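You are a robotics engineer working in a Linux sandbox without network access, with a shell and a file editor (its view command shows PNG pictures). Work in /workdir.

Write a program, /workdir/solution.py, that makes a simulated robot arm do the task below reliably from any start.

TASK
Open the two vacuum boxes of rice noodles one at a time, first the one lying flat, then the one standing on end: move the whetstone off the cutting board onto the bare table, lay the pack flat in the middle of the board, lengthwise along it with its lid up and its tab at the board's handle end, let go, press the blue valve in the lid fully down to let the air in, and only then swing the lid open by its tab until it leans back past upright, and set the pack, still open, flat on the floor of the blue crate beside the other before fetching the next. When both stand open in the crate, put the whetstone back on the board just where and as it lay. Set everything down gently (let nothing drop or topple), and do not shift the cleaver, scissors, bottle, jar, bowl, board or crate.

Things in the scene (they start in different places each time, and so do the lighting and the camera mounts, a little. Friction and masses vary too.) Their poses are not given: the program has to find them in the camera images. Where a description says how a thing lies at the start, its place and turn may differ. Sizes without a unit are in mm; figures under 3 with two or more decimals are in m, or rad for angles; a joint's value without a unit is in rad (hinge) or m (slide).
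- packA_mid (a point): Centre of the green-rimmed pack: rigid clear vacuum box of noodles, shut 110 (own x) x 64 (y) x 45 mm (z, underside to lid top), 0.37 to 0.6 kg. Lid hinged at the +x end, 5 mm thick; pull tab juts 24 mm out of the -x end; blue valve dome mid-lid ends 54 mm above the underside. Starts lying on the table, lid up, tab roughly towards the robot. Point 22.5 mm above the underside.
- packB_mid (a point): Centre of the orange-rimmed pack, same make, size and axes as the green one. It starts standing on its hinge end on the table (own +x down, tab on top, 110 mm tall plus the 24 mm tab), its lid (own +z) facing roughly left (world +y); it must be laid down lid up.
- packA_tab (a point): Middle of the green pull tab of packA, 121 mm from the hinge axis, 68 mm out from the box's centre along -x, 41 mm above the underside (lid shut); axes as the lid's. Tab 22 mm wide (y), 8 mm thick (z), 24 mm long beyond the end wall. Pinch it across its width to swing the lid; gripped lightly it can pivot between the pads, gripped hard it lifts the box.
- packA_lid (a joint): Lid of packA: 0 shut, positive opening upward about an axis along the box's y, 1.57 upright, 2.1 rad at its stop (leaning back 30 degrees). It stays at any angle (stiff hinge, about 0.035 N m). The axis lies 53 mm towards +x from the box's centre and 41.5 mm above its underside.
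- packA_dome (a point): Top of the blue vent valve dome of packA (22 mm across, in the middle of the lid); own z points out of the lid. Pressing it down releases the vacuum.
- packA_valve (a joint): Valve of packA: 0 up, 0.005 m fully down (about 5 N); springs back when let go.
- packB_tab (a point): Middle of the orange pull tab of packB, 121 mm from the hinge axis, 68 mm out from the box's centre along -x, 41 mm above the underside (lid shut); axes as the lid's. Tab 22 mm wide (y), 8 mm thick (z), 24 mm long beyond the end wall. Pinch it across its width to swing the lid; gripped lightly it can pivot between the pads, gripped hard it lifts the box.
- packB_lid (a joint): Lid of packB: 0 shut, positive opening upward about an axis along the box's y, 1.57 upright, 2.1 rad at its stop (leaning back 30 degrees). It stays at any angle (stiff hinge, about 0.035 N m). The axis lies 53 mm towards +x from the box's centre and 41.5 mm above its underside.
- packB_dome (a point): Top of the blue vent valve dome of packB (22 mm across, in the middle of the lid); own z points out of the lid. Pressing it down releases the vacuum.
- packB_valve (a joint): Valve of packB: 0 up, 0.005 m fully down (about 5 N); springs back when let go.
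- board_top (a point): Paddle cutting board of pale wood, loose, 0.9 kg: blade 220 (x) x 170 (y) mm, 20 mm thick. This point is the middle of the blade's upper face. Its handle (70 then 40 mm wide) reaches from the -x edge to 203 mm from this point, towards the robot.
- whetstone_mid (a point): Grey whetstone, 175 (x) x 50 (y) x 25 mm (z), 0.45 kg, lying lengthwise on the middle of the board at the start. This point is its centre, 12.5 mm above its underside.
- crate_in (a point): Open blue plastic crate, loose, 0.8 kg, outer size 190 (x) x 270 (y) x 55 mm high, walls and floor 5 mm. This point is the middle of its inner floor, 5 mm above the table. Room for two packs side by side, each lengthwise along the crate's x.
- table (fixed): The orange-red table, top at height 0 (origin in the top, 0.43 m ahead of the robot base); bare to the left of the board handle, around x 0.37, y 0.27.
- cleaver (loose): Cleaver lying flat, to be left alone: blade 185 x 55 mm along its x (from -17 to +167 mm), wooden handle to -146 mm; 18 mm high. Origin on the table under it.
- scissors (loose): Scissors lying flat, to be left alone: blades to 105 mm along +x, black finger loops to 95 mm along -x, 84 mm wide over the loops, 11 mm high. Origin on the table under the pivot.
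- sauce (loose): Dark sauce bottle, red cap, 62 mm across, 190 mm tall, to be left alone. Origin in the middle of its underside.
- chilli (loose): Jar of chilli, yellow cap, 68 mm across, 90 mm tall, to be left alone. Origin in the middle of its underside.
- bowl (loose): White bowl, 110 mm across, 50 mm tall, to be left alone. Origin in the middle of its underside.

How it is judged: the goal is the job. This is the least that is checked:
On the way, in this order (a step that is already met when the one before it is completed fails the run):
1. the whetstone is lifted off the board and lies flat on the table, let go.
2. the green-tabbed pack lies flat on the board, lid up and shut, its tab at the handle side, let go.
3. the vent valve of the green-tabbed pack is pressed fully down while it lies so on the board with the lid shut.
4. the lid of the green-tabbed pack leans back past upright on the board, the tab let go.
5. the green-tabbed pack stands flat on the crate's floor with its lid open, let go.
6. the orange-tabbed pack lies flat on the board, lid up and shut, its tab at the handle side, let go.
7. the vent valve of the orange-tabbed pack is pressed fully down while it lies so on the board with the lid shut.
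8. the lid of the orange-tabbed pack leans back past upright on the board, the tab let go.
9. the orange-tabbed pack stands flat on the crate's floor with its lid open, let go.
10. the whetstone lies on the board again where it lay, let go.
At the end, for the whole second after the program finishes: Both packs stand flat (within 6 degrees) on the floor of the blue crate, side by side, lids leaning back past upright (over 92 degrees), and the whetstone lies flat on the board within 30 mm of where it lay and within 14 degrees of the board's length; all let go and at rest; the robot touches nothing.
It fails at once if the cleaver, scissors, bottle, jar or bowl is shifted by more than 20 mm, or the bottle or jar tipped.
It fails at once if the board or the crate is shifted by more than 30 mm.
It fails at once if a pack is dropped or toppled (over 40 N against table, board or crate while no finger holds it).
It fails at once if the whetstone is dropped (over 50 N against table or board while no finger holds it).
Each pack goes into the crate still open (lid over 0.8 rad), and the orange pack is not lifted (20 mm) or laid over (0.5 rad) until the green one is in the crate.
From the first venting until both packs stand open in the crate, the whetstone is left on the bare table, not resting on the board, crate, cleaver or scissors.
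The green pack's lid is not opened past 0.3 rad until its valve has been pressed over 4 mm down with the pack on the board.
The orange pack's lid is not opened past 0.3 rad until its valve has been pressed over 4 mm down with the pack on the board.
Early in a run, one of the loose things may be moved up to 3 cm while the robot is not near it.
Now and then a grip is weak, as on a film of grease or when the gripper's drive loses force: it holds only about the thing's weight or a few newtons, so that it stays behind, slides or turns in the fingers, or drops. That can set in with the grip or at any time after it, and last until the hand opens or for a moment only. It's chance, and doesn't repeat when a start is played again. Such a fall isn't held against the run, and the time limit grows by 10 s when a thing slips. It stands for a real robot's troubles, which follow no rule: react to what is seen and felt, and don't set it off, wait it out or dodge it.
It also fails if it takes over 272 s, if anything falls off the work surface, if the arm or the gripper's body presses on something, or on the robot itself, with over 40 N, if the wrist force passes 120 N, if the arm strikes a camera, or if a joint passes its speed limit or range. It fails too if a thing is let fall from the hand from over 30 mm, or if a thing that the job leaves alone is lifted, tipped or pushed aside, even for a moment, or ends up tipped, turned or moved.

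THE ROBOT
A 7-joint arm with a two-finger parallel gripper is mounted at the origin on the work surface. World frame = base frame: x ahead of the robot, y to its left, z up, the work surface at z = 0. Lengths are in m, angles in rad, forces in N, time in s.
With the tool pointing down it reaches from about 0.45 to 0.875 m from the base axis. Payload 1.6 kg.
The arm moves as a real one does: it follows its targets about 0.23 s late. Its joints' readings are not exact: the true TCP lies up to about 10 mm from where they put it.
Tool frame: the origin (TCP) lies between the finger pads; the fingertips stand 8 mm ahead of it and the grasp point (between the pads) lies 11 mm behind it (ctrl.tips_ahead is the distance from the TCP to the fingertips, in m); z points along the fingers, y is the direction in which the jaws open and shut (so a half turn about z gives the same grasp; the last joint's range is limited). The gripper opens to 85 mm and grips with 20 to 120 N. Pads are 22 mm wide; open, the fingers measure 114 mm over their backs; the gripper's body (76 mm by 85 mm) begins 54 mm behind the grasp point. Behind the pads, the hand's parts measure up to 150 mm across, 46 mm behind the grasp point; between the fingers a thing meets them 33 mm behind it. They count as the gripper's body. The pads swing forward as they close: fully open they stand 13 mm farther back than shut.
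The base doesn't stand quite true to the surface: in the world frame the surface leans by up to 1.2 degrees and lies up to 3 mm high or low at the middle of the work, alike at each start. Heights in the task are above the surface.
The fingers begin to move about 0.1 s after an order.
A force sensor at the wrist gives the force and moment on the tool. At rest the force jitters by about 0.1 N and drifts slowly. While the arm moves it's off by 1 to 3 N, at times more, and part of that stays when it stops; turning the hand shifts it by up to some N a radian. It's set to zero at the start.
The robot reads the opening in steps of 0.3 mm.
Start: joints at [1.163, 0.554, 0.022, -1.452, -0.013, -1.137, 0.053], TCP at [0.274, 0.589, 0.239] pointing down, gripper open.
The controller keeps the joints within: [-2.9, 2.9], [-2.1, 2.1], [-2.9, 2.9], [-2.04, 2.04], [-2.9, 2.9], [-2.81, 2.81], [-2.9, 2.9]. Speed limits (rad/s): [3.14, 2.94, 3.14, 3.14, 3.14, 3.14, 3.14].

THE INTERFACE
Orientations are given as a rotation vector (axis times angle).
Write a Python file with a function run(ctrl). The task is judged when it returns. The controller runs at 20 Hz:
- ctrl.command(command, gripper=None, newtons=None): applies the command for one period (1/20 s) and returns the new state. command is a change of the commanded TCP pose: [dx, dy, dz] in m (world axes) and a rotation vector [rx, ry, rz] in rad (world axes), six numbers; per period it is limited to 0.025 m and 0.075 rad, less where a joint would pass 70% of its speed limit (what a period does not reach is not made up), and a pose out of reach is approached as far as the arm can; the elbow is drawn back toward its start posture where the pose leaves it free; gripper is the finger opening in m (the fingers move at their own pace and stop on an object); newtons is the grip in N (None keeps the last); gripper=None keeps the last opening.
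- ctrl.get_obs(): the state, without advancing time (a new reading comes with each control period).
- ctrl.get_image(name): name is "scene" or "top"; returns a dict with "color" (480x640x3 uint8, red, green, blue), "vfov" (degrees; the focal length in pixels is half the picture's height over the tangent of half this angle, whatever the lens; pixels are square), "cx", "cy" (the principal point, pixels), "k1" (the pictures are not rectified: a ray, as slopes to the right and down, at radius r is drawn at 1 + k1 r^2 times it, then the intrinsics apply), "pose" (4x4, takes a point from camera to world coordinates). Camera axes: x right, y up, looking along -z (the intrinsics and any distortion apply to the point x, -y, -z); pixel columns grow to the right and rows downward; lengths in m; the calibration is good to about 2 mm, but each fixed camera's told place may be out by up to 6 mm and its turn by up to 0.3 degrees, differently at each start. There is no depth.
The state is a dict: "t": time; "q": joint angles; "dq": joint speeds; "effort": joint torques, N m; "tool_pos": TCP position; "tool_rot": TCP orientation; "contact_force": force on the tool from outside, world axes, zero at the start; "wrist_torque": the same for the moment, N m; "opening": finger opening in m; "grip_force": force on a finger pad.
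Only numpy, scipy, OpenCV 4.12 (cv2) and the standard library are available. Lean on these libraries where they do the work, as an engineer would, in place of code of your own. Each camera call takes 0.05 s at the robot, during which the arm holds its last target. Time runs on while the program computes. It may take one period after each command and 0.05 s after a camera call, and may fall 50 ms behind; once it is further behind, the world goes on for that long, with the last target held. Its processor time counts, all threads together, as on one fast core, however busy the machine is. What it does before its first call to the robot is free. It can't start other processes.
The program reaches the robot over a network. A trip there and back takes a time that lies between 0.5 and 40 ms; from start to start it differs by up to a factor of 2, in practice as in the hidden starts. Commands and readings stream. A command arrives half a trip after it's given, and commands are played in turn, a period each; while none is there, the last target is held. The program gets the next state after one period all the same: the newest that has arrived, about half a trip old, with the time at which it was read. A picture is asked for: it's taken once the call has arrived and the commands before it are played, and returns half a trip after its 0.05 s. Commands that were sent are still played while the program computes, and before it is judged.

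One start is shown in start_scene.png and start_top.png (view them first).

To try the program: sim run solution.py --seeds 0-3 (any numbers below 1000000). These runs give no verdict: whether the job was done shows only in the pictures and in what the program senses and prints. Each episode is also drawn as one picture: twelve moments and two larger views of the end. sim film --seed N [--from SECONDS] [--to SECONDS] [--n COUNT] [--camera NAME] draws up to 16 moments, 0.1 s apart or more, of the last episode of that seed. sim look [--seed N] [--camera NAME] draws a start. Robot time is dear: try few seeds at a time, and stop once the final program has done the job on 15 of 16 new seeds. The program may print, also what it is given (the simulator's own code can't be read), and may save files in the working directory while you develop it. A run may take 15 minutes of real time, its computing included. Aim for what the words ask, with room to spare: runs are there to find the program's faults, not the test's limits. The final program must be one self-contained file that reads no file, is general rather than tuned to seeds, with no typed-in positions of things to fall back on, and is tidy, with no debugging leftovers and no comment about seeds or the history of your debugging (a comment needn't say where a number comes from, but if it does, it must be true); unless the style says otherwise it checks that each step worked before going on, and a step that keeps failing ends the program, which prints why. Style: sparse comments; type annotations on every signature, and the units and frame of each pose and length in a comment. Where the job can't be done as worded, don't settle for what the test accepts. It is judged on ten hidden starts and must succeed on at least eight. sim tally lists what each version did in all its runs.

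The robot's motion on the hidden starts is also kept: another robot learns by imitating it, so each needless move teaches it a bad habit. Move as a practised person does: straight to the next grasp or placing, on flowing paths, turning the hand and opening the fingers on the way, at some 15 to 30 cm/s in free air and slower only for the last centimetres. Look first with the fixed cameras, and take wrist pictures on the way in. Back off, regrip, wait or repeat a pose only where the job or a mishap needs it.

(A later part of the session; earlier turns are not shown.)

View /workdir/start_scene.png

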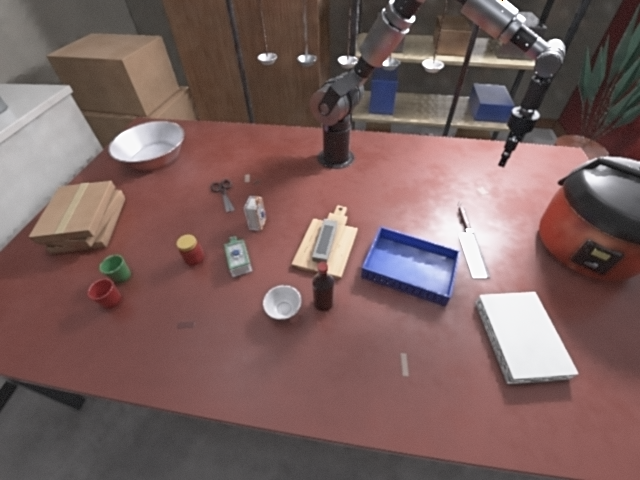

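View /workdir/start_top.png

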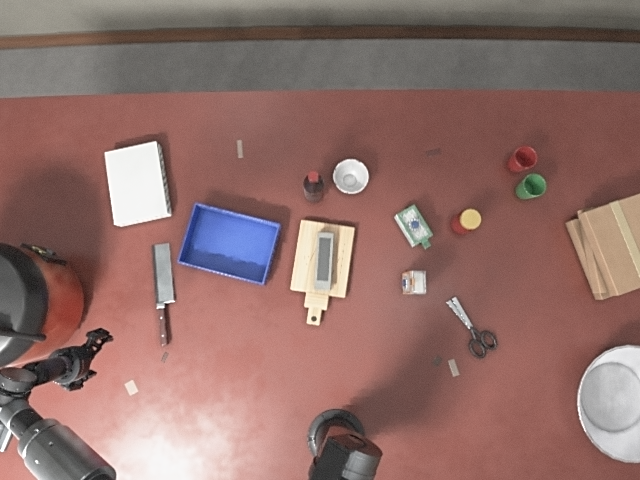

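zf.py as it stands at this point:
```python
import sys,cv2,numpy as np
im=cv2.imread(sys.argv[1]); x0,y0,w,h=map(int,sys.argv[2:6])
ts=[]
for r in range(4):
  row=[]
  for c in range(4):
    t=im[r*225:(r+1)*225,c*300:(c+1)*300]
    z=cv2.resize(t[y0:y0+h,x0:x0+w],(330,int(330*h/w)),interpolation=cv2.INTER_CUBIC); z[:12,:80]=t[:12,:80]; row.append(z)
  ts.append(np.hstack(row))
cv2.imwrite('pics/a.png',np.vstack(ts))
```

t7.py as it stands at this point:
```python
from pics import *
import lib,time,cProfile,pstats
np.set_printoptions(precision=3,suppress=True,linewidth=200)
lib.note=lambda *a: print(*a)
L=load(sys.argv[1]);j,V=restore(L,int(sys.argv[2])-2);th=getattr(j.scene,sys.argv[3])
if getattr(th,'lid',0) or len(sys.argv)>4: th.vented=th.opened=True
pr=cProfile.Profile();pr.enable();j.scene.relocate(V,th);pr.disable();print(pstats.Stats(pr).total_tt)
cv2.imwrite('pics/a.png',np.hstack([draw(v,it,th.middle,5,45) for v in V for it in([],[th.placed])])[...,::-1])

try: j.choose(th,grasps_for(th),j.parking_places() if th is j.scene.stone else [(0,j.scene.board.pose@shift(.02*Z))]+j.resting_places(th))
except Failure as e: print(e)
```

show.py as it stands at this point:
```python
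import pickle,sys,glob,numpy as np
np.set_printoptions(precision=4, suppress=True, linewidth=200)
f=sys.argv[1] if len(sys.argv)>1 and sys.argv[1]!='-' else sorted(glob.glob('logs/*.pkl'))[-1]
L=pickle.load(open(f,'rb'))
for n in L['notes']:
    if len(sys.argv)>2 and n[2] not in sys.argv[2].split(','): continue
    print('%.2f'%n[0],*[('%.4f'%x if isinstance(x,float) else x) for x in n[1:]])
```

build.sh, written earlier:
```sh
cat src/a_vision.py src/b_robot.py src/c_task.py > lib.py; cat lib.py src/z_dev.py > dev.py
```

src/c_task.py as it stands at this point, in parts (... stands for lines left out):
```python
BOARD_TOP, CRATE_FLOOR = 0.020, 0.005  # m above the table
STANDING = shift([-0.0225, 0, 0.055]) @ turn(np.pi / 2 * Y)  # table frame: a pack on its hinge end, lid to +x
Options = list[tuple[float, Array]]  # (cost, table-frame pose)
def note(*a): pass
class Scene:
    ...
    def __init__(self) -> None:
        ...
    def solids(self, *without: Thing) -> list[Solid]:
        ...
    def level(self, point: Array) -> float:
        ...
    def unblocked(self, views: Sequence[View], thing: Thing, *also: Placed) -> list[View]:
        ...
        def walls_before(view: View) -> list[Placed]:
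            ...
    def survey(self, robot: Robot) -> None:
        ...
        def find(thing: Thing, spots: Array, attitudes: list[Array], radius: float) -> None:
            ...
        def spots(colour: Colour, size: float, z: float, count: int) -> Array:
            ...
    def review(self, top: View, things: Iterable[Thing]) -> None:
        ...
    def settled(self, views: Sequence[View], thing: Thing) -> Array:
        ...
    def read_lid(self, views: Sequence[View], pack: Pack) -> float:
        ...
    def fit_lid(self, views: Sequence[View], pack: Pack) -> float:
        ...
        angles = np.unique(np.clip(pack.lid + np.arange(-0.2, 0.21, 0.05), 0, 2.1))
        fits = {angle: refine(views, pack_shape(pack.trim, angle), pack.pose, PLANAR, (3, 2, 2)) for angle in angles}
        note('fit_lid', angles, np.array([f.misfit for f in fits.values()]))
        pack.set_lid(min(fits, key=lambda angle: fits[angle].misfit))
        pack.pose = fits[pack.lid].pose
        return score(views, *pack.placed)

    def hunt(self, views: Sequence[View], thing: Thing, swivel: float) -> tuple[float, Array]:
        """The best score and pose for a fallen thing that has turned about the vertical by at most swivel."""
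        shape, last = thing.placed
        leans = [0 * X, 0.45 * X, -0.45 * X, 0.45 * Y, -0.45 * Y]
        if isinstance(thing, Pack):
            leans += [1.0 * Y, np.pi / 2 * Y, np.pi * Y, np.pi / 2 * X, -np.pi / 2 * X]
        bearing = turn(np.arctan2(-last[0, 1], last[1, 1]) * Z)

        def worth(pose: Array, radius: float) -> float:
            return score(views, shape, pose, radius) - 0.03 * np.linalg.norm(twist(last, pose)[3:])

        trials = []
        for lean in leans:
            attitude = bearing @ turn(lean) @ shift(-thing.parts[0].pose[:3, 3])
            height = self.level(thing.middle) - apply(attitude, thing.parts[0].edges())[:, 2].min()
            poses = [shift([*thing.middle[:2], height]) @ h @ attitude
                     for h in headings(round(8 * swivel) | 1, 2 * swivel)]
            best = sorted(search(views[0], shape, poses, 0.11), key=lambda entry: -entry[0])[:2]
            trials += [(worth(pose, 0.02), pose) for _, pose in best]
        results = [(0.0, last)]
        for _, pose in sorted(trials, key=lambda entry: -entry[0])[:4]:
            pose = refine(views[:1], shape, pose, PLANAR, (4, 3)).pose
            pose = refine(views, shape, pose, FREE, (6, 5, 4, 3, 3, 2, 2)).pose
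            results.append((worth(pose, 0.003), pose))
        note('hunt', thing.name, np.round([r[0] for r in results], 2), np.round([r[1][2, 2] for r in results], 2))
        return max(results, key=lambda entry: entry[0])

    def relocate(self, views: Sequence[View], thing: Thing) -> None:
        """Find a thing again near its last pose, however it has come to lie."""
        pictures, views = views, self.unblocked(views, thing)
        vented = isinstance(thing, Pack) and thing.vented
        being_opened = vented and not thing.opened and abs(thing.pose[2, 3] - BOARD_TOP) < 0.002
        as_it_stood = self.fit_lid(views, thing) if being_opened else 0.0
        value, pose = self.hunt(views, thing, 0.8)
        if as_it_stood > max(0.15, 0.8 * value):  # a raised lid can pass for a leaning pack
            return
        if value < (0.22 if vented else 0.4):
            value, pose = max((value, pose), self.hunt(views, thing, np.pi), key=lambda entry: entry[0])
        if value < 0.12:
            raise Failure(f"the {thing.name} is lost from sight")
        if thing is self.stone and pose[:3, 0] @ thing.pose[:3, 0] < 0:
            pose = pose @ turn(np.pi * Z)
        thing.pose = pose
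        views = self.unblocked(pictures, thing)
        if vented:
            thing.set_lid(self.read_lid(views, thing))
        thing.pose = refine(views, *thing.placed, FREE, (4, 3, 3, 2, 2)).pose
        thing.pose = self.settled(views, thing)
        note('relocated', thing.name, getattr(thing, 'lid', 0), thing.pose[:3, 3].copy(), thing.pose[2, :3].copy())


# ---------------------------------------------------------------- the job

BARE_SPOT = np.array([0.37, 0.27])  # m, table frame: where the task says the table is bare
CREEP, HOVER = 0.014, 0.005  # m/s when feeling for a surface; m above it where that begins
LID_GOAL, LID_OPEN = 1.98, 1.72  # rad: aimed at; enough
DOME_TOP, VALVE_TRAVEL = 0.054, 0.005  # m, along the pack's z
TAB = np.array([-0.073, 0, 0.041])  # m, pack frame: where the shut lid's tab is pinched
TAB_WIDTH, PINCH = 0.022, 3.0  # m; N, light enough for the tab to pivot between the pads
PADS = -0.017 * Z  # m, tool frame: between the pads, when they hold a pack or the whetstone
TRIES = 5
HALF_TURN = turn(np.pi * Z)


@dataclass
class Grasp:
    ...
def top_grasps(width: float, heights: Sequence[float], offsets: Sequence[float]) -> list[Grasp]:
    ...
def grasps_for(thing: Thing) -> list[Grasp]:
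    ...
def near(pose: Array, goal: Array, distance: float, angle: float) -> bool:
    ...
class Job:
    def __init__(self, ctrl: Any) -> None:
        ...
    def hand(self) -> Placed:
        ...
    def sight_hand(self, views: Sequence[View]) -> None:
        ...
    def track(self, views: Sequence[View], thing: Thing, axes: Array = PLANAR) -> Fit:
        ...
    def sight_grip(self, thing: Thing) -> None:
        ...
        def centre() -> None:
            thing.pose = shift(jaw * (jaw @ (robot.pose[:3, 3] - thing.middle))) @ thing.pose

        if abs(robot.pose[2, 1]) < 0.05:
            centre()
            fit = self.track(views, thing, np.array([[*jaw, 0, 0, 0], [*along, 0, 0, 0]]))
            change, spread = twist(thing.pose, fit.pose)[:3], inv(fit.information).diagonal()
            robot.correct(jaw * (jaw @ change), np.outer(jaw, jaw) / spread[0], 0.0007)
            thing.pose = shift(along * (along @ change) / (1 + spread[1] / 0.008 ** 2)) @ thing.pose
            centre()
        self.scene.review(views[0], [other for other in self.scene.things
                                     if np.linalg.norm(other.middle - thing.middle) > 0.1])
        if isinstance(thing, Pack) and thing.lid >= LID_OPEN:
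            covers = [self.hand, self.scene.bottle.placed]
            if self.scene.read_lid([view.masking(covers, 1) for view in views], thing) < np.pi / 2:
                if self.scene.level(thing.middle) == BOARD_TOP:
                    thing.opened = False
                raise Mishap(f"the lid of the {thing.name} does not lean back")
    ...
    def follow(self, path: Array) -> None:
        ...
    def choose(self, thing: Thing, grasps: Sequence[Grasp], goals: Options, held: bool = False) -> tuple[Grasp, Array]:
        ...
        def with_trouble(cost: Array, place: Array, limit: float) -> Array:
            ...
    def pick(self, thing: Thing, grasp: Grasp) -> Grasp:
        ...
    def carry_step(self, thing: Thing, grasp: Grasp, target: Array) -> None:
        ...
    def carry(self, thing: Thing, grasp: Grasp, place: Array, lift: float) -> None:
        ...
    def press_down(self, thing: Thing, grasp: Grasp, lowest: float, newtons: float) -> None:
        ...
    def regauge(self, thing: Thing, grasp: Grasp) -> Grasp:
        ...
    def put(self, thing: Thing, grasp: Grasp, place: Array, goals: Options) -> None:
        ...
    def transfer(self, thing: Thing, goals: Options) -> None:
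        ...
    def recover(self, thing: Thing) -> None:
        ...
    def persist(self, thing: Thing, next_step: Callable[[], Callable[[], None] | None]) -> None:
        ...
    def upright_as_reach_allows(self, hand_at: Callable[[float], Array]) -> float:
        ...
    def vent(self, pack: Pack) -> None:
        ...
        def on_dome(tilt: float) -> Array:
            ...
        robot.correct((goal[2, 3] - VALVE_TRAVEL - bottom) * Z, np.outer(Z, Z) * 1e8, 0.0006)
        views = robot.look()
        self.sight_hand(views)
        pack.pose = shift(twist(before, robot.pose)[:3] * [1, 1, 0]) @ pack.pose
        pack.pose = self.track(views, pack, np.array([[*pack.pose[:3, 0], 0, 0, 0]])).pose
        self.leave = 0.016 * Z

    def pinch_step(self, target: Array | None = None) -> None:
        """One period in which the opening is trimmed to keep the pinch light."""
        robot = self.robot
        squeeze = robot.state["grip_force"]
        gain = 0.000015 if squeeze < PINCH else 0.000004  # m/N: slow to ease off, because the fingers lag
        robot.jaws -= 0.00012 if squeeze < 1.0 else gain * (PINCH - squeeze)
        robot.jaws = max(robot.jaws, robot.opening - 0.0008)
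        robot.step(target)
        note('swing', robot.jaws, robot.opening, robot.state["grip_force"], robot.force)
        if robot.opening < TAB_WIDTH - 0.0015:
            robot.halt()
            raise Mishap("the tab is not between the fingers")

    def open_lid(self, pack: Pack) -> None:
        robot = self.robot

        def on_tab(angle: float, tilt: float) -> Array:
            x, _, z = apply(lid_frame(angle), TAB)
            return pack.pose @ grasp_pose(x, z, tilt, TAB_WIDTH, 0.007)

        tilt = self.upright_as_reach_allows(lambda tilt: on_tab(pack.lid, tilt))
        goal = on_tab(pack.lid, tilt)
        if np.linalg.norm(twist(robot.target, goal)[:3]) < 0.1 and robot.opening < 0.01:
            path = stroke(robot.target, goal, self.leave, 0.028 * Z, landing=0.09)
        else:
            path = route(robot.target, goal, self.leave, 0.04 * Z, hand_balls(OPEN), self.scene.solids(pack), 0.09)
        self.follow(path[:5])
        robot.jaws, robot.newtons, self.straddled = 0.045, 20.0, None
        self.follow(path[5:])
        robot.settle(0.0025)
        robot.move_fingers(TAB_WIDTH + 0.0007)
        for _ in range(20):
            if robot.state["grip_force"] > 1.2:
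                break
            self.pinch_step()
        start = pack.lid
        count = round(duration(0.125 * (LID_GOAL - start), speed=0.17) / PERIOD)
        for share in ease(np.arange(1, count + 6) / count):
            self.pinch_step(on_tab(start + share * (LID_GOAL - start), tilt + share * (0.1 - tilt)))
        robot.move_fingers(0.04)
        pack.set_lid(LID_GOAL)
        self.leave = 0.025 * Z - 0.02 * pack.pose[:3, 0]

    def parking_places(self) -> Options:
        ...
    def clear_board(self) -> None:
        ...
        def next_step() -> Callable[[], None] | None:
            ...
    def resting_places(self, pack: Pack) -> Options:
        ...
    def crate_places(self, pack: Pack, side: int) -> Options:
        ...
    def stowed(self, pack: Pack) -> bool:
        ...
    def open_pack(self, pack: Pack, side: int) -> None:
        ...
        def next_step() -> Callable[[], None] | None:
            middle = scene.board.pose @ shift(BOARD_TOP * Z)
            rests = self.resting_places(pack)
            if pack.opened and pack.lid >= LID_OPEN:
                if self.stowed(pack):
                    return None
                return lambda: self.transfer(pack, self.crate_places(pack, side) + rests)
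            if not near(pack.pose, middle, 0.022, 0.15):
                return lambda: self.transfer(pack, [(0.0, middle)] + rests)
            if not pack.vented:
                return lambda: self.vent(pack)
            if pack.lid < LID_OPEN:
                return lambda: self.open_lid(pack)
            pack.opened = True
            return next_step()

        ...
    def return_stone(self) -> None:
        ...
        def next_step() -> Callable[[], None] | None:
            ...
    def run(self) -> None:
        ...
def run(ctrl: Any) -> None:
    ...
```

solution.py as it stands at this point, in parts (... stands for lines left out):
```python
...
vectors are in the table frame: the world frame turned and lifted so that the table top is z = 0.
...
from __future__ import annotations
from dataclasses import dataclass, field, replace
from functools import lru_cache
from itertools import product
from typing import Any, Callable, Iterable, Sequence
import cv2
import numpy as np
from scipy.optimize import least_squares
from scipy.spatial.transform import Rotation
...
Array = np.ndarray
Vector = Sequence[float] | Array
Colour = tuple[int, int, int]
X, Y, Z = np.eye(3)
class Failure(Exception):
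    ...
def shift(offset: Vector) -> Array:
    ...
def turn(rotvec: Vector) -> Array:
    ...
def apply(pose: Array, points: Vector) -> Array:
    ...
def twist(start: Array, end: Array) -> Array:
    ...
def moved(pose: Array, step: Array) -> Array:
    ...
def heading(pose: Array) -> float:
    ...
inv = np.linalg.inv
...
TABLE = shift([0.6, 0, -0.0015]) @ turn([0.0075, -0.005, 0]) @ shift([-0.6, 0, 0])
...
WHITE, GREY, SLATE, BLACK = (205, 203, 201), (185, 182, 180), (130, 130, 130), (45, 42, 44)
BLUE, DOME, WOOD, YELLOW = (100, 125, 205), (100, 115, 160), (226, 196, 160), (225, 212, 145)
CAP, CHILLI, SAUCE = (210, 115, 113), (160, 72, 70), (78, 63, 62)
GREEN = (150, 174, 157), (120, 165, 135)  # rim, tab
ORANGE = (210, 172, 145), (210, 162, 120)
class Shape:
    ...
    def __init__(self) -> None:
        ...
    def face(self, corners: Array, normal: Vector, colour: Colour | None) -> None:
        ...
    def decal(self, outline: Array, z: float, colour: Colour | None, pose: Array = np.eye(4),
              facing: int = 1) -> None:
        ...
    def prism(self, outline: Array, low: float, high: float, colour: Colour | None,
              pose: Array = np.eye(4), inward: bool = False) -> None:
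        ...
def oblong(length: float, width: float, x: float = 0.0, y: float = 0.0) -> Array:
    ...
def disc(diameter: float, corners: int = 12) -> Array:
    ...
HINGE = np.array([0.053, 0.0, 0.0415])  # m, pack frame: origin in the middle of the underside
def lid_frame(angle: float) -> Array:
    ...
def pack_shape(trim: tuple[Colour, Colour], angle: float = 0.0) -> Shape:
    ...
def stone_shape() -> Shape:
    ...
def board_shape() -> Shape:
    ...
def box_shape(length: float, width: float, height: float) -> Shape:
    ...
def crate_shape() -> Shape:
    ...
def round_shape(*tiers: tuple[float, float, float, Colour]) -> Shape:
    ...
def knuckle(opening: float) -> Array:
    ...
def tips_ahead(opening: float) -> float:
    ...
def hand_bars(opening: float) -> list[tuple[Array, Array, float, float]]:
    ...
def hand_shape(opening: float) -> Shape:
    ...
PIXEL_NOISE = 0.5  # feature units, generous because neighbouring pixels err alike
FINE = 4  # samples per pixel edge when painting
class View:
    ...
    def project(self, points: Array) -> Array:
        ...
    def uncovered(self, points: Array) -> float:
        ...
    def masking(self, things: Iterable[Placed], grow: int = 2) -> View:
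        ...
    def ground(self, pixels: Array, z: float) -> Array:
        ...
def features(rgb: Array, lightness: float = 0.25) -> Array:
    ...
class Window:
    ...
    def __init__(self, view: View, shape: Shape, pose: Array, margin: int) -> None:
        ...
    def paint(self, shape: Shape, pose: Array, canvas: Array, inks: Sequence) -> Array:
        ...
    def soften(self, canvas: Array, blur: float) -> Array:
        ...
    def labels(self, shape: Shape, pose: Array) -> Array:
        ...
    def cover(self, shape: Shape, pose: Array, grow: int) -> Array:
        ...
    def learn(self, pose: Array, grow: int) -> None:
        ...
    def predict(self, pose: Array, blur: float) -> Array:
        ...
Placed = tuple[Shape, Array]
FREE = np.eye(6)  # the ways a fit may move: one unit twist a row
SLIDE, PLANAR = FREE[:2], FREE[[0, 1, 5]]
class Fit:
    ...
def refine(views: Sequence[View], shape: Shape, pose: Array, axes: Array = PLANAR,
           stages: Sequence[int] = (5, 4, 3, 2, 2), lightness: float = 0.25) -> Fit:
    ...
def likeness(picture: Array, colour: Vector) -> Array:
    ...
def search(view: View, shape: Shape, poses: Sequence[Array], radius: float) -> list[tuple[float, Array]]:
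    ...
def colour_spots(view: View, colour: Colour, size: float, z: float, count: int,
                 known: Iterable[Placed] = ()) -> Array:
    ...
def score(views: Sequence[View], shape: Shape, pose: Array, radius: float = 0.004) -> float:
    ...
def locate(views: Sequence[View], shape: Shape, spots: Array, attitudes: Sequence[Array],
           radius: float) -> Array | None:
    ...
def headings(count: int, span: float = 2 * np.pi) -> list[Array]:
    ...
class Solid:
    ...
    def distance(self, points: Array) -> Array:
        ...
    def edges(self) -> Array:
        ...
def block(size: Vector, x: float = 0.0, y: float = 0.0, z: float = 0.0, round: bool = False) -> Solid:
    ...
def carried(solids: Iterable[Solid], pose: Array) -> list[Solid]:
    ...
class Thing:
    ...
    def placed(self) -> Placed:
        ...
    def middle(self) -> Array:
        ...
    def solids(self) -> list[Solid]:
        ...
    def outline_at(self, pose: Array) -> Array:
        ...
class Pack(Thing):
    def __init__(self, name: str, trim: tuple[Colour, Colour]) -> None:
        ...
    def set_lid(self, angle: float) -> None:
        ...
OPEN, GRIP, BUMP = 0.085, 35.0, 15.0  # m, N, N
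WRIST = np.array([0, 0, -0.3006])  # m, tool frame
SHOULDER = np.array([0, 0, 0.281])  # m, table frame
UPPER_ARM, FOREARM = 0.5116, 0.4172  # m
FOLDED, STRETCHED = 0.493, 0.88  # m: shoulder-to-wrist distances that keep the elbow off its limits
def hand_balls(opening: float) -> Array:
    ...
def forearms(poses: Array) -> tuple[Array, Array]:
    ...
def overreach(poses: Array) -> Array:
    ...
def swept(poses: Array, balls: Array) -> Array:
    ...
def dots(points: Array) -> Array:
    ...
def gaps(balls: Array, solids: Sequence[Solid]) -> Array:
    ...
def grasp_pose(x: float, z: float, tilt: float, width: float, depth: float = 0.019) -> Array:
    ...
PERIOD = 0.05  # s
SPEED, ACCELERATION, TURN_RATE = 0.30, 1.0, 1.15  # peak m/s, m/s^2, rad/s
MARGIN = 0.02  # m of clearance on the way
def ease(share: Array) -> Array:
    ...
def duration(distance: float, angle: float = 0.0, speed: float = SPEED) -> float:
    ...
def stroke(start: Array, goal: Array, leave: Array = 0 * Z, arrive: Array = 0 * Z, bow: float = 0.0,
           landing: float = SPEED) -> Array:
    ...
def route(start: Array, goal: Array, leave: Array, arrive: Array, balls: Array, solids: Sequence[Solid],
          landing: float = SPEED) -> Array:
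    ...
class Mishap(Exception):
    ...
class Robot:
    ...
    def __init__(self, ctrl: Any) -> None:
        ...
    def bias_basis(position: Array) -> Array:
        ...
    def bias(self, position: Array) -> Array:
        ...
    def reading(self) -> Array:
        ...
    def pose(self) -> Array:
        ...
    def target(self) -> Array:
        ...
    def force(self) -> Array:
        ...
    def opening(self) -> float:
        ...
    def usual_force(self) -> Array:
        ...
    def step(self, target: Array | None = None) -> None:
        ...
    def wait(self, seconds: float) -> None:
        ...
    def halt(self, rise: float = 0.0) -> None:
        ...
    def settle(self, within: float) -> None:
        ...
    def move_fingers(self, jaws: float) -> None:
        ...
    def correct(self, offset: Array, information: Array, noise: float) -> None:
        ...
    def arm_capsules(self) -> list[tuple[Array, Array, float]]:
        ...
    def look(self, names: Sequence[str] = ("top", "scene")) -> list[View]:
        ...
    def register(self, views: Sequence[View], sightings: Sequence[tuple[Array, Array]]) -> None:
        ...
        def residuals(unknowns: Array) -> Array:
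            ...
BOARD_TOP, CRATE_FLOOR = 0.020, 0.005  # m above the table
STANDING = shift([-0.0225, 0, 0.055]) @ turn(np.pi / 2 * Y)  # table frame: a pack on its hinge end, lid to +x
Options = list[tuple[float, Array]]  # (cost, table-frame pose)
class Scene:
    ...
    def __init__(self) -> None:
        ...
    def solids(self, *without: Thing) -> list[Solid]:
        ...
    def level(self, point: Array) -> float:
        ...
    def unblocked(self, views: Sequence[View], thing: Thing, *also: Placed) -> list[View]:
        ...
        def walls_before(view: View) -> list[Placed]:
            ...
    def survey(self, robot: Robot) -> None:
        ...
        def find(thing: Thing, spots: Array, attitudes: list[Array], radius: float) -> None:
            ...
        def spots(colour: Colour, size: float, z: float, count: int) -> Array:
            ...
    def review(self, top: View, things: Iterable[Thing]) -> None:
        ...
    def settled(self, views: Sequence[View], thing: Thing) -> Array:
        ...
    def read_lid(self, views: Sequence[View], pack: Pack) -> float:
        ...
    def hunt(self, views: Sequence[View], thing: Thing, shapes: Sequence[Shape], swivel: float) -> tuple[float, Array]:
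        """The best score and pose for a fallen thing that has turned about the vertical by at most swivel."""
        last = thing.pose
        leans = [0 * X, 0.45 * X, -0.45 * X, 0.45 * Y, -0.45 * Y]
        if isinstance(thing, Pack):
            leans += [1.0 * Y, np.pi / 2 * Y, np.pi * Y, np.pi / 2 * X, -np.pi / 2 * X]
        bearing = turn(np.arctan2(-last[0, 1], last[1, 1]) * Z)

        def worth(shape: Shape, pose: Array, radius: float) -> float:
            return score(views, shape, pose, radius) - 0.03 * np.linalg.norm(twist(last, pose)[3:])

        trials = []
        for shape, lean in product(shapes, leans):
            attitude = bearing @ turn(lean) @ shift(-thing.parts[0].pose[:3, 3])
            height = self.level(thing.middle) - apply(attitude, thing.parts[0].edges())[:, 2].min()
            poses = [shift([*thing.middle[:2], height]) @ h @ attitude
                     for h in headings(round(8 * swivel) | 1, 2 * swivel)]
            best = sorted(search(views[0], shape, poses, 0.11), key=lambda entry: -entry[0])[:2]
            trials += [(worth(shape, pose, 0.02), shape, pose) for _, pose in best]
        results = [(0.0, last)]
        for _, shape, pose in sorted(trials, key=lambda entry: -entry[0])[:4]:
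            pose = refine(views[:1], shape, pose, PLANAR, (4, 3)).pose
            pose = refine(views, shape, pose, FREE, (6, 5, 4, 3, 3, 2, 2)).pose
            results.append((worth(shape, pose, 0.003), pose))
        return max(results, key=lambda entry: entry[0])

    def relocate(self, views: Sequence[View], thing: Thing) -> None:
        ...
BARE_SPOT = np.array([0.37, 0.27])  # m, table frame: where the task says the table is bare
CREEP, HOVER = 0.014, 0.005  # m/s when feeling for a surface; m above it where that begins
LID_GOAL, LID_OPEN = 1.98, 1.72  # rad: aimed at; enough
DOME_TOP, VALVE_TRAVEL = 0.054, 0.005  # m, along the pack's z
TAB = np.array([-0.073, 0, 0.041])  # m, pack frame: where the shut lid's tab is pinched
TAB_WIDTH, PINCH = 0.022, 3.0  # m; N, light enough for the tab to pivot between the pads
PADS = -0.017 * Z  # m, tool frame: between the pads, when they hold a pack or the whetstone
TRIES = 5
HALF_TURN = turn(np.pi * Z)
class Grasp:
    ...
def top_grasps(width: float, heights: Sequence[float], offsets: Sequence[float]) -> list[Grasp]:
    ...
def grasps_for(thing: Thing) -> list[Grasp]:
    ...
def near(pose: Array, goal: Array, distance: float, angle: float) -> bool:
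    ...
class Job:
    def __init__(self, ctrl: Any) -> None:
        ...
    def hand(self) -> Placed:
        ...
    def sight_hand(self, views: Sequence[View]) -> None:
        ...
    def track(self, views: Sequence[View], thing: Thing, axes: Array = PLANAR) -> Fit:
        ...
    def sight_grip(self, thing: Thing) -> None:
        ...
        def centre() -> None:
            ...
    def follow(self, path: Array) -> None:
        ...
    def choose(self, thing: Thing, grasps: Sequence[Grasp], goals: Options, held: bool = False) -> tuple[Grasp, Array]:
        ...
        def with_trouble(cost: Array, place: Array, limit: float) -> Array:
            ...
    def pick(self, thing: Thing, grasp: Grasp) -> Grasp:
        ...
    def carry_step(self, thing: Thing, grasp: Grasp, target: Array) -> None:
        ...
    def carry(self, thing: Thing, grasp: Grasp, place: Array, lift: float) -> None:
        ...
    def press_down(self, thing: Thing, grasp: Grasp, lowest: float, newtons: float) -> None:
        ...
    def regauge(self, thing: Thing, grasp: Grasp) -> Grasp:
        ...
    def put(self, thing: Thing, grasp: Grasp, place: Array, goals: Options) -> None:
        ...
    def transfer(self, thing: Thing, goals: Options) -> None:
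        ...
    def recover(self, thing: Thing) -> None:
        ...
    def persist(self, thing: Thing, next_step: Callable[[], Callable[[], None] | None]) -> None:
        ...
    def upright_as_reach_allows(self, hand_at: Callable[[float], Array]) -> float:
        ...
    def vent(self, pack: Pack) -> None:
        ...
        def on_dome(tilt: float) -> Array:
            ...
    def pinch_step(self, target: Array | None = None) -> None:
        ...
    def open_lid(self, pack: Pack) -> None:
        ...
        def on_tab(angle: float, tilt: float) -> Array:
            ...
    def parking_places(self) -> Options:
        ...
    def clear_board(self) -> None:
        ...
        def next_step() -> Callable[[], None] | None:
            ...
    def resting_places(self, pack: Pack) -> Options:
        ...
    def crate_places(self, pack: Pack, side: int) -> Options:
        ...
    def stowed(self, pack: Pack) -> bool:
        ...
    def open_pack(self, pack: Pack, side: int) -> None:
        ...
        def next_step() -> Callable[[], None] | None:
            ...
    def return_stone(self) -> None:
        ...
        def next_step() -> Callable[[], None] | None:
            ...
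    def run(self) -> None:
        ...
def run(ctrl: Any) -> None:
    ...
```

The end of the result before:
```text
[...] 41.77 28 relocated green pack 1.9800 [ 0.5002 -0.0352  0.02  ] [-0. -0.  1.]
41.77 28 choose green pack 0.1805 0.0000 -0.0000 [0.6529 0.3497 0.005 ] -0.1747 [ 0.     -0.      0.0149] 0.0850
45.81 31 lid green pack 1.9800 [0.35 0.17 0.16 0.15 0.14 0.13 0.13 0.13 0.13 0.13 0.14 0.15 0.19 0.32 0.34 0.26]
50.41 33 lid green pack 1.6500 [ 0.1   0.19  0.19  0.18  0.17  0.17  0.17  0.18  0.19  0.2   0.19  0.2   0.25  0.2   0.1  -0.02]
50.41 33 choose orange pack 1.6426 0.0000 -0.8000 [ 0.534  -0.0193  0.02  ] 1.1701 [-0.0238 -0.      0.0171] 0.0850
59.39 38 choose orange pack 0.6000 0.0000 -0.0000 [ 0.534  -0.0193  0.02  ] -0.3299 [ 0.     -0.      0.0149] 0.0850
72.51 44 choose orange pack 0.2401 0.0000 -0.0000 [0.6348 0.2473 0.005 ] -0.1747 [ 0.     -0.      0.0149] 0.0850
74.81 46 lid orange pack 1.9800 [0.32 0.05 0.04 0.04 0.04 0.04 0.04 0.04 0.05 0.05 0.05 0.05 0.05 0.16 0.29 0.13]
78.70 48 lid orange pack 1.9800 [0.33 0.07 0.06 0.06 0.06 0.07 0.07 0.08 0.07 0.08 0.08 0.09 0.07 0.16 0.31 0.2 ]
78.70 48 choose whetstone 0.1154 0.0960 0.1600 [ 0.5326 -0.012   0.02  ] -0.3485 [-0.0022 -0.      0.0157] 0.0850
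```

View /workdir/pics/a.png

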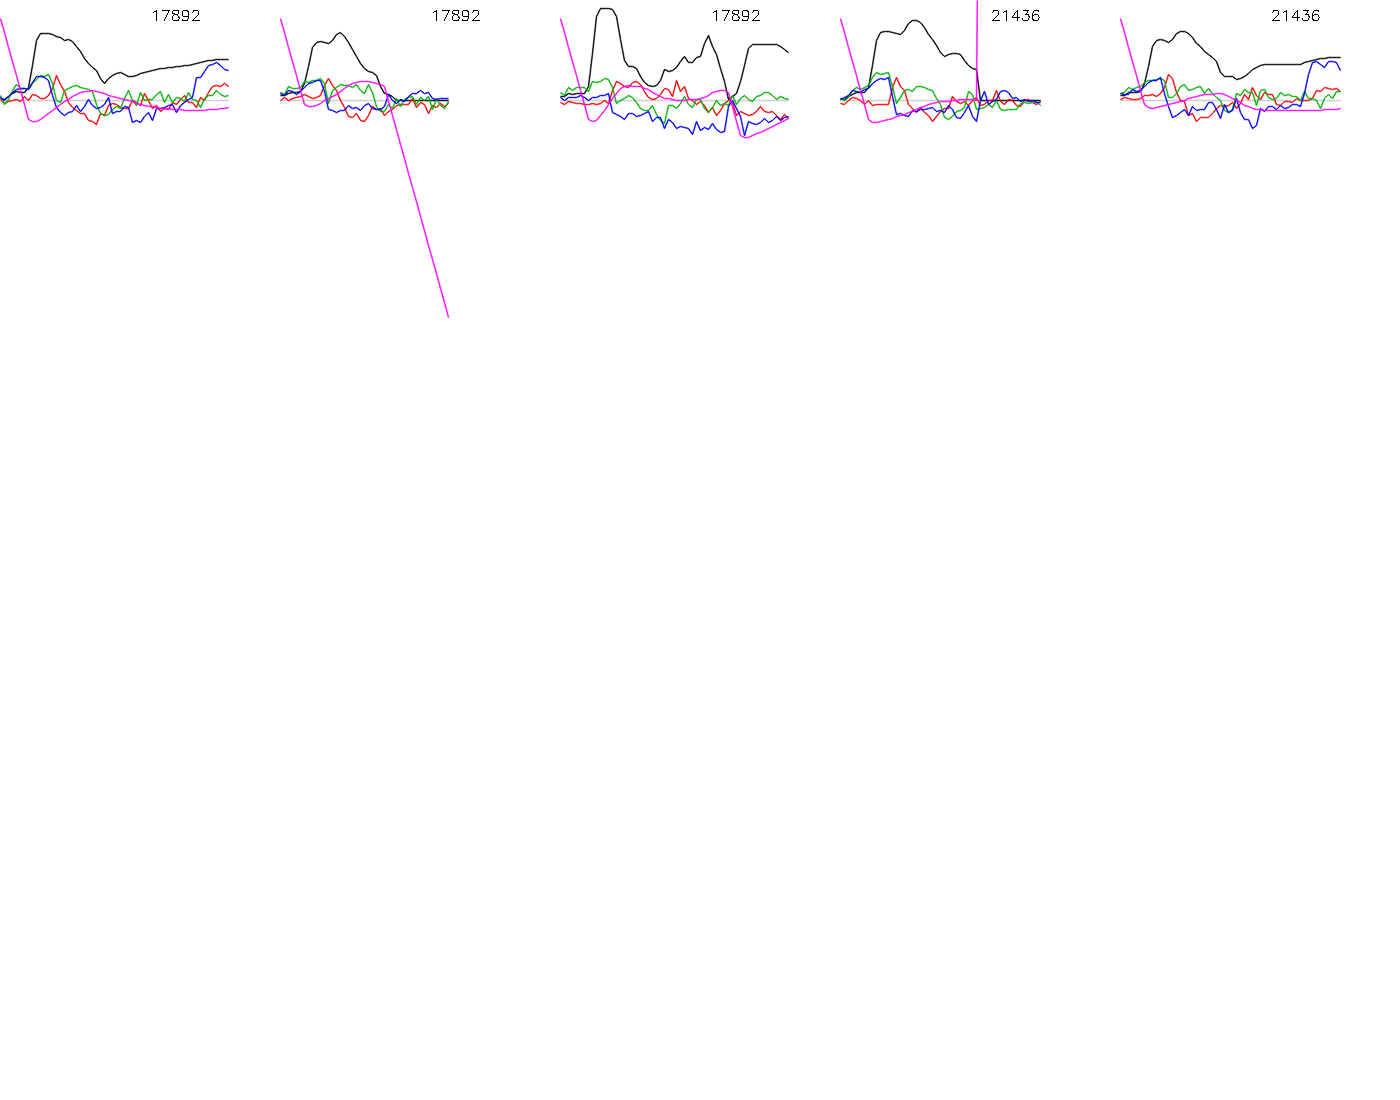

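```bash
cd /workdir && python3 pics.py - after 18 23 28 ; cp pics/a.png pics/b.png; python3 pics.py - after 31 33 48; sim film --seed 104 --from 23 --to 39 --n 16 --camera scene; cp pics/a.png pics/c.png; python3 zf.py pics/part_7_104.png 110 70 66 58
```

View /workdir/pics/b.png

View /workdir/pics/c.png

View /workdir/pics/a.png

```text
picture: /workdir/pics/part_7_104.png
```

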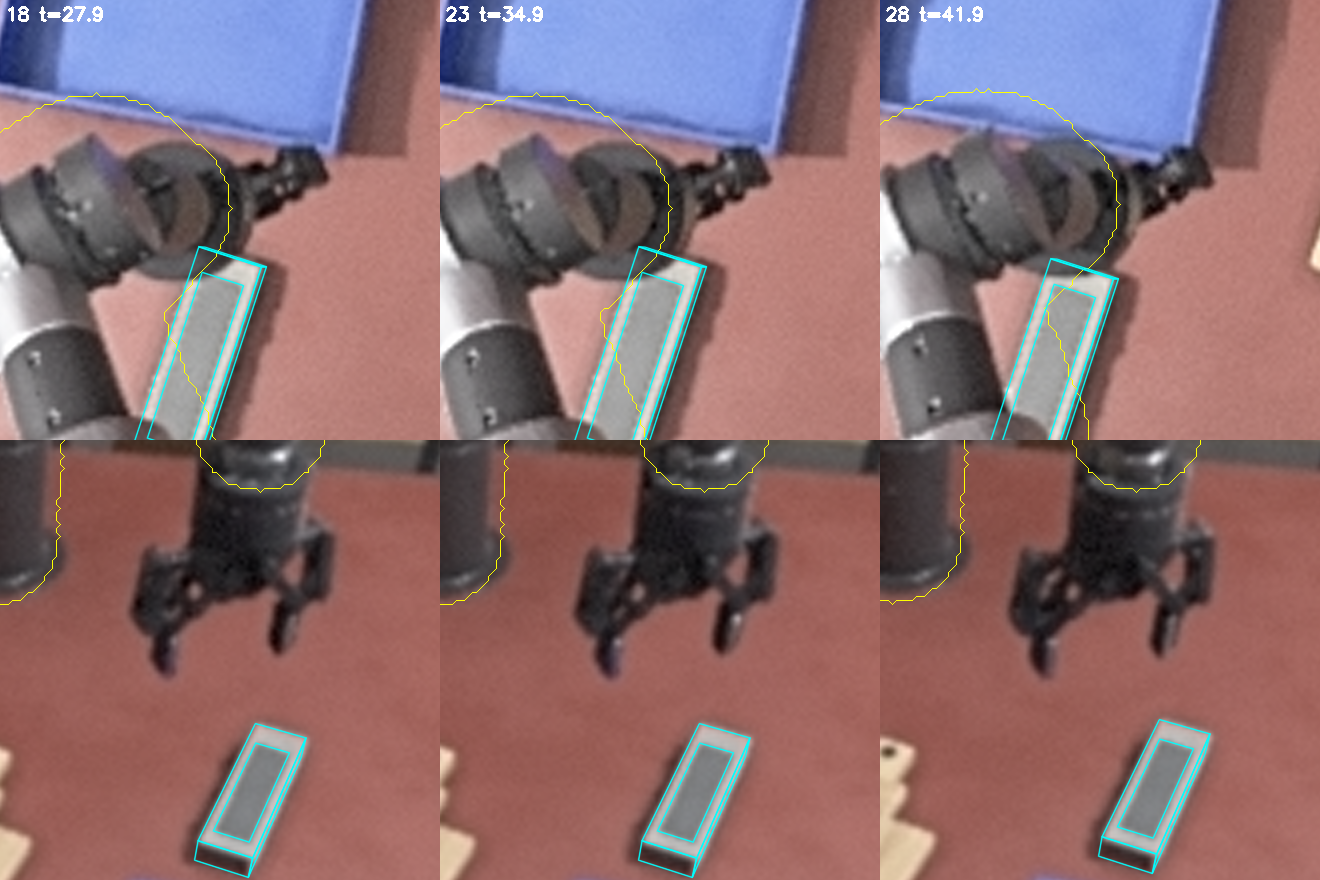

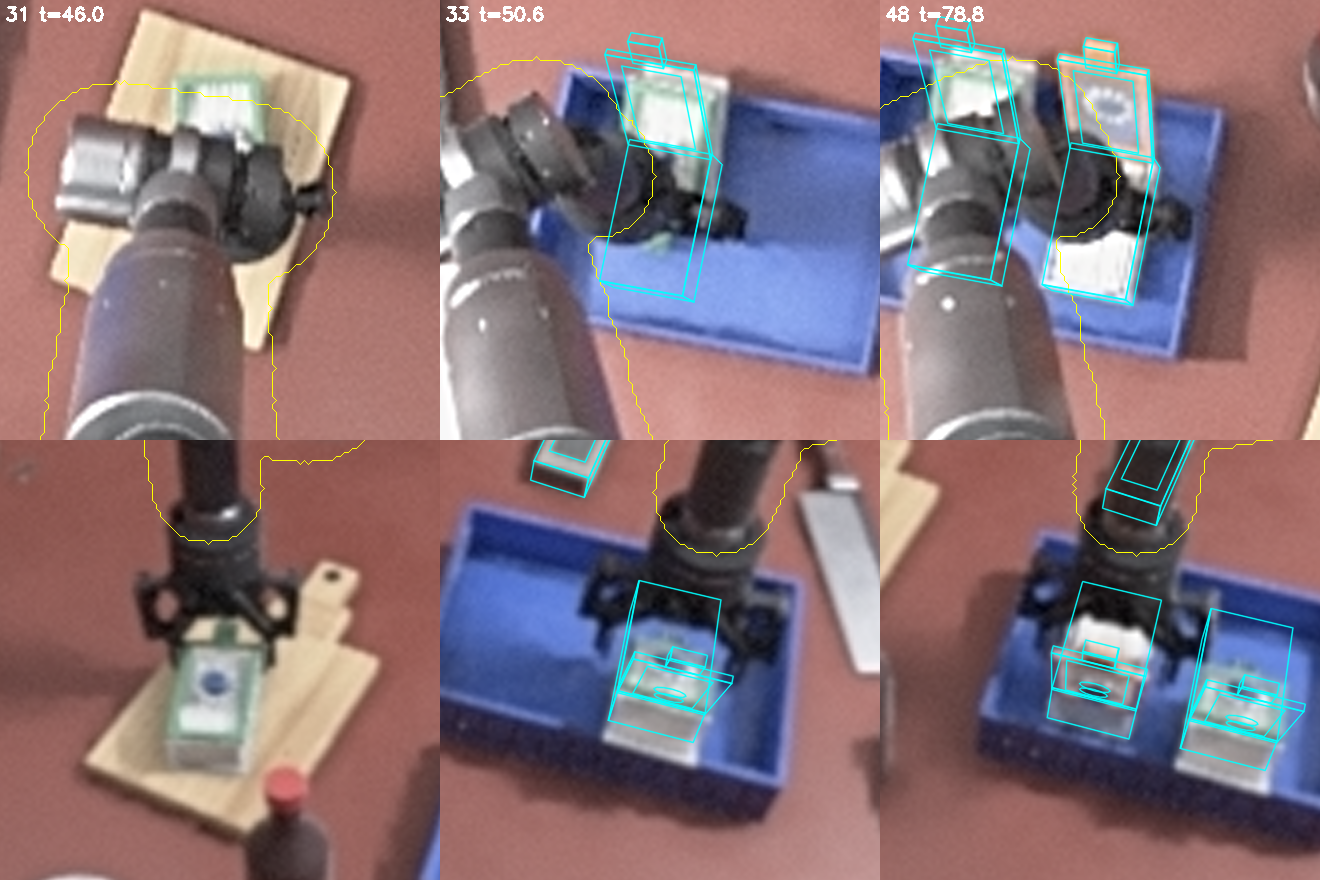

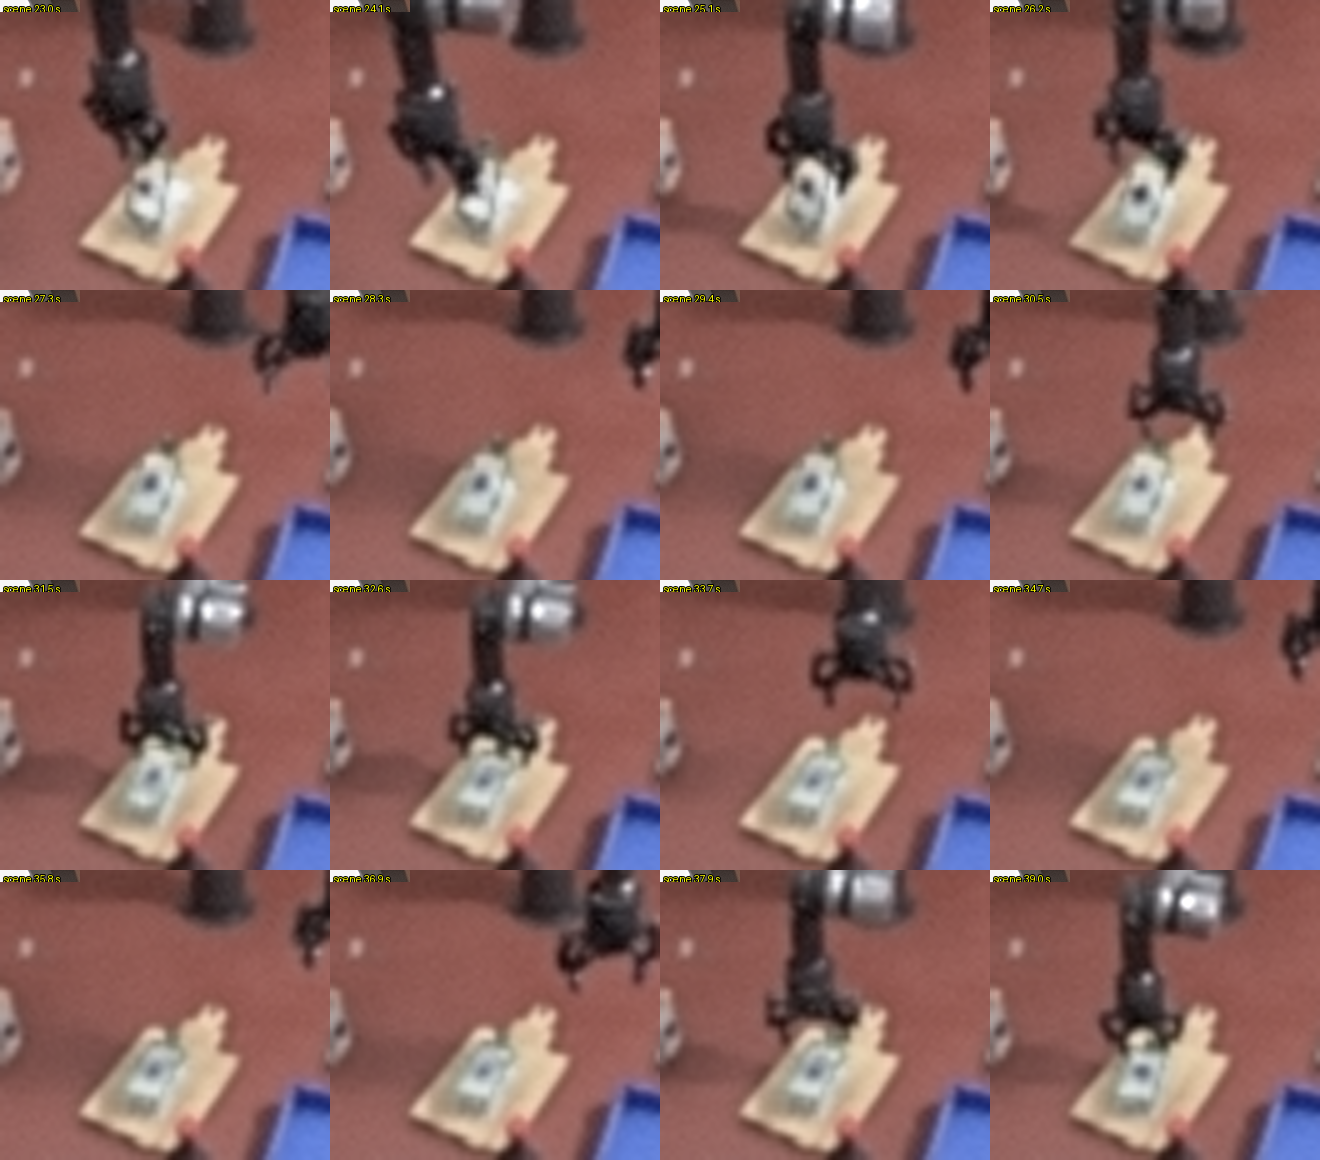

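```bash
cd /workdir && python3 - <<'EOF'
f='src/c_task.py';s=open(f).read()
def sub(a,b):
    global s
    assert s.count(a)==1,a
    s=s.replace(a,b)
sub("""        being_opened = vented and not thing.opened and abs(thing.pose[2, 3] - BOARD_TOP) < 0.002
        as_it_stood = self.fit_lid(views, thing) if being_opened else 0.0
        value, pose = self.hunt(views, thing, 0.8)
""","""        on_board = abs(thing.pose[2, 3] - BOARD_TOP) < 0.002
        as_it_stood = self.fit_lid(views, thing) if vented and on_board else 0.0
        value, pose = self.hunt(views, thing, thing.shape, 0.8)
""")
sub("""            value, pose = max((value, pose), self.hunt(views, thing, np.pi), key=lambda entry: entry[0])
""","""            value, pose = max((value, pose), self.hunt(views, thing, thing.shape, np.pi), key=lambda entry: entry[0])
        if vented and thing.lid > 1.0:  # the lid may have been knocked down
            other = self.hunt(views, thing, pack_shape(thing.trim, 0.3), 0.8)
            if other[0] > max(0.6, value + 0.1):
                value, pose = other
""")
sub("thing: Thing, swivel: float) -> tuple","thing: Thing, shape: Shape, swivel: float) -> tuple")
sub("        shape, last = thing.placed\n","        last = thing.pose\n")
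sub("""< np.pi / 2:
                if self.scene.level(thing.middle) == BOARD_TOP:
                    thing.opened = False
""","""< LID_OPEN:
""")
a=s[s.index("    def pinch_step("):s.index("        tilt = self.upright_as_reach_allows(lambda")]
sub(a,'''    def pinch_step(self, target: Array | None = None) -> float:
        """One period in which the opening is trimmed to keep the pinch light. Returns the pad force."""
        robot = self.robot
        squeeze = robot.state["grip_force"]
        gain = 0.000015 if squeeze < PINCH else 0.000003  # m/N: slow to ease off, because the fingers lag
        robot.jaws -= 0.00012 if squeeze < 1.0 else gain * (PINCH - squeeze)
        robot.step(target)
        note('swing', robot.jaws, robot.opening, robot.state["grip_force"], robot.force)
        return float(robot.state["grip_force"])

    def open_lid(self, pack: Pack) -> None:
        robot = self.robot

        def on_tab(angle: float, tilt: float, inward: float = 0.0) -> Array:
            x, _, z = apply(lid_frame(angle), TAB + inward * X)
            return pack.pose @ grasp_pose(x, z, tilt, TAB_WIDTH, 0.007)

''')
a=s[s.index("        for _ in range(20):\n            if robot.state"):s.index("        robot.move_fingers(0.04)")]
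sub(a,'''        if not any(self.pinch_step() > 1.2 for _ in range(20)):
            raise Mishap("the tab is not between the fingers")
        start, squeezes = pack.lid, []
        count = round(duration(0.125 * (LID_GOAL - start), speed=0.17) / PERIOD)
        for share in ease(np.arange(1, count + 6) / count):  # a slight inward spiral keeps the box down
            target = on_tab(start + share * (LID_GOAL - start), tilt + share * (0.1 - tilt), 0.003 * share)
            squeezes.append(self.pinch_step(target))
            if max(squeezes[-6:]) < 0.3:
                robot.halt()
                raise Mishap("the tab slipped out of the fingers")
''')
sub("TAB_WIDTH, PINCH = 0.022, 3.0","TAB_WIDTH, PINCH = 0.022, 4.0")
open(f,'w').write(s)
EOF
sh build.sh; for i in 18 23; do OMP_NUM_THREADS=1 python3 t7.py logs/1799232553_21436.pkl $i green; cp pics/a.png pics/r$i.png; done
for f in $(ls logs/*.pkl | tail -14); do echo $f; python3 show.py $f relocated | grep pack | cut -c1-130; done
```

```text
lid green pack 0.6 [0.12 0.55 0.6  0.65 0.68 0.73 0.72 0.64 0.54 0.44 0.36 0.38 0.32 0.27 0.13 0.02]
lid green pack 0.6 [ 0.94  0.72  0.8   0.87  0.91  0.91  0.81  0.62  0.51  0.45  0.4   0.38  0.3   0.16  0.02 -0.  ]
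fit_lid [0.4  0.45 0.5  0.55 0.6  0.65 0.7  0.75 0.8 ] [0.143 0.133 0.135 0.145 0.164 0.189 0.205 0.212 0.219]
hunt green pack [0.   0.92 0.92 0.67 0.91] [1.   1.   1.   0.91 1.  ]
1.3710938010000011
choose green pack 0.03617615728889426 0.0 -0.0 [ 0.534 -0.019  0.02 ] -0.3298952732459677 [ 0.    -0.     0.015] 0.085
lid green pack 1.98 [ 0.46  0.07  0.01 -0.03 -0.06 -0.08 -0.1  -0.1  -0.04  0.05  0.01 -0.02  0.08  0.23  0.41  0.45]
lid green pack 1.98 [ 0.49  0.09  0.03 -0.02 -0.05 -0.07 -0.09 -0.08 -0.02  0.06  0.02  0.01  0.13  0.29  0.45  0.45]
fit_lid [1.78 1.83 1.88 1.93 1.98 2.03 2.08 2.1 ] [0.317 0.316 0.317 0.309 0.302 0.297 0.301 0.305]
hunt green pack [0.   0.49 0.36 0.43 0.43] [ 1.    1.   -0.99  0.99  0.95]
1.3666149669999987
choose green pack 0.1970936790148785 0.048 0.08 [ 0.534 -0.019  0.02 ] -0.3298952732459677 [-0.001 -0.     0.016] 0.085
logs/1799230639_15358.pkl
logs/1799230672_15356.pkl
30.95 20 relocated green pack True 1.9500 [[ 0.9838  0.1791  0.0001  0.4932]
logs/1799230834_25282.pkl
logs/1799230837_25281.pkl
logs/1799231094_29731.pkl
19.12 16 relocated green pack 0.0000 [0.5034 0.0114 0.02  ] [0. 0. 1.]
41.35 29 relocated green pack 1.9800 [0.6259 0.3531 0.005 ] [-0.  0.  1.]
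51.61 36 relocated orange pack 0.0000 [ 0.5043 -0.0994  0.    ] [0. 0. 1.]
logs/1799231104_29730.pkl
26.51 21 relocated green pack 0.0000 [ 0.4948 -0.0372  0.02  ] [0. 0. 1.]
48.52 34 relocated green pack 1.9800 [0.5805 0.323  0.005 ] [-0.  0.  1.]
59.00 41 relocated orange pack 0.0000 [ 0.466  -0.1252  0.    ] [ 0. -0.  1.]
logs/1799231252_4838.pkl
27.58 21 relocated green pack 0.0000 [ 0.5128 -0.1074  0.    ] [0. 0. 1.]
50.36 34 relocated green pack 1.9800 [0.5836 0.2375 0.005 ] [-0.  0.  1.]
68.38 43 relocated orange pack 0.0000 [ 0.5178 -0.0442  0.075 ] [-1. -0. -0.]
74.99 48 relocated orange pack 0.0000 [ 0.5211 -0.0273  0.065 ] [ 0.  0. -1.]
logs/1799231396_10181.pkl
logs/1799231425_11032.pkl
28.14 21 relocated green pack 0.0000 [0.4994 0.0006 0.02  ] [0. 0. 1.]
55.50 34 relocated orange pack 0.0000 [ 0.5082 -0.1675  0.055 ] [-1. -0. -0.]
84.69 51 relocated orange pack 0.0000 [0.6006 0.2518 0.047 ] [0.7763 0.1332 0.6161]
96.92 56 relocated orange pack 0.0000 [0.5959 0.2532 0.034 ] [0.2193 0.6871 0.6927]
logs/1799231425_11033.pkl
19.32 16 relocated green pack 0.0000 [0.4993 0.0012 0.02  ] [ 0. -0.  1.]
45.20 29 relocated orange pack 0.0000 [ 0.5884 -0.2249  0.055 ] [-1. -0.  0.]
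74.84 46 relocated orange pack 0.0000 [0.5583 0.2398 0.0322] [ 0.0336 -0.9476  0.3176]
logs/1799231841_20338.pkl
logs/1799231841_20339.pkl
logs/1799232239_17892.pkl
55.13 33 relocated orange pack 0.0000 [ 0.5214 -0.014   0.0535] [-0.5822  0.0034  0.8131]
66.38 40 relocated orange pack 0.0000 [ 0.5351 -0.0185  0.0468] [-0.4671  0.0137  0.8841]
78.39 47 relocated orange pack 0.0000 [ 0.537  -0.0184  0.0371] [-0.3222  0.0174  0.9465]
91.84 54 relocated orange pack 0.0000 [ 0.5426 -0.0207  0.02  ] [0. 0. 1.]
logs/1799232553_21436.pkl
27.77 18 relocated green pack 1.9800 [ 0.4802 -0.0184  0.02  ] [-0. -0.  1.]
34.73 23 relocated green pack 1.9800 [ 0.4872 -0.0295  0.02  ] [0. 0. 1.]
41.77 28 relocated green pack 1.9800 [ 0.5002 -0.0352  0.02  ] [-0. -0.  1.]
```

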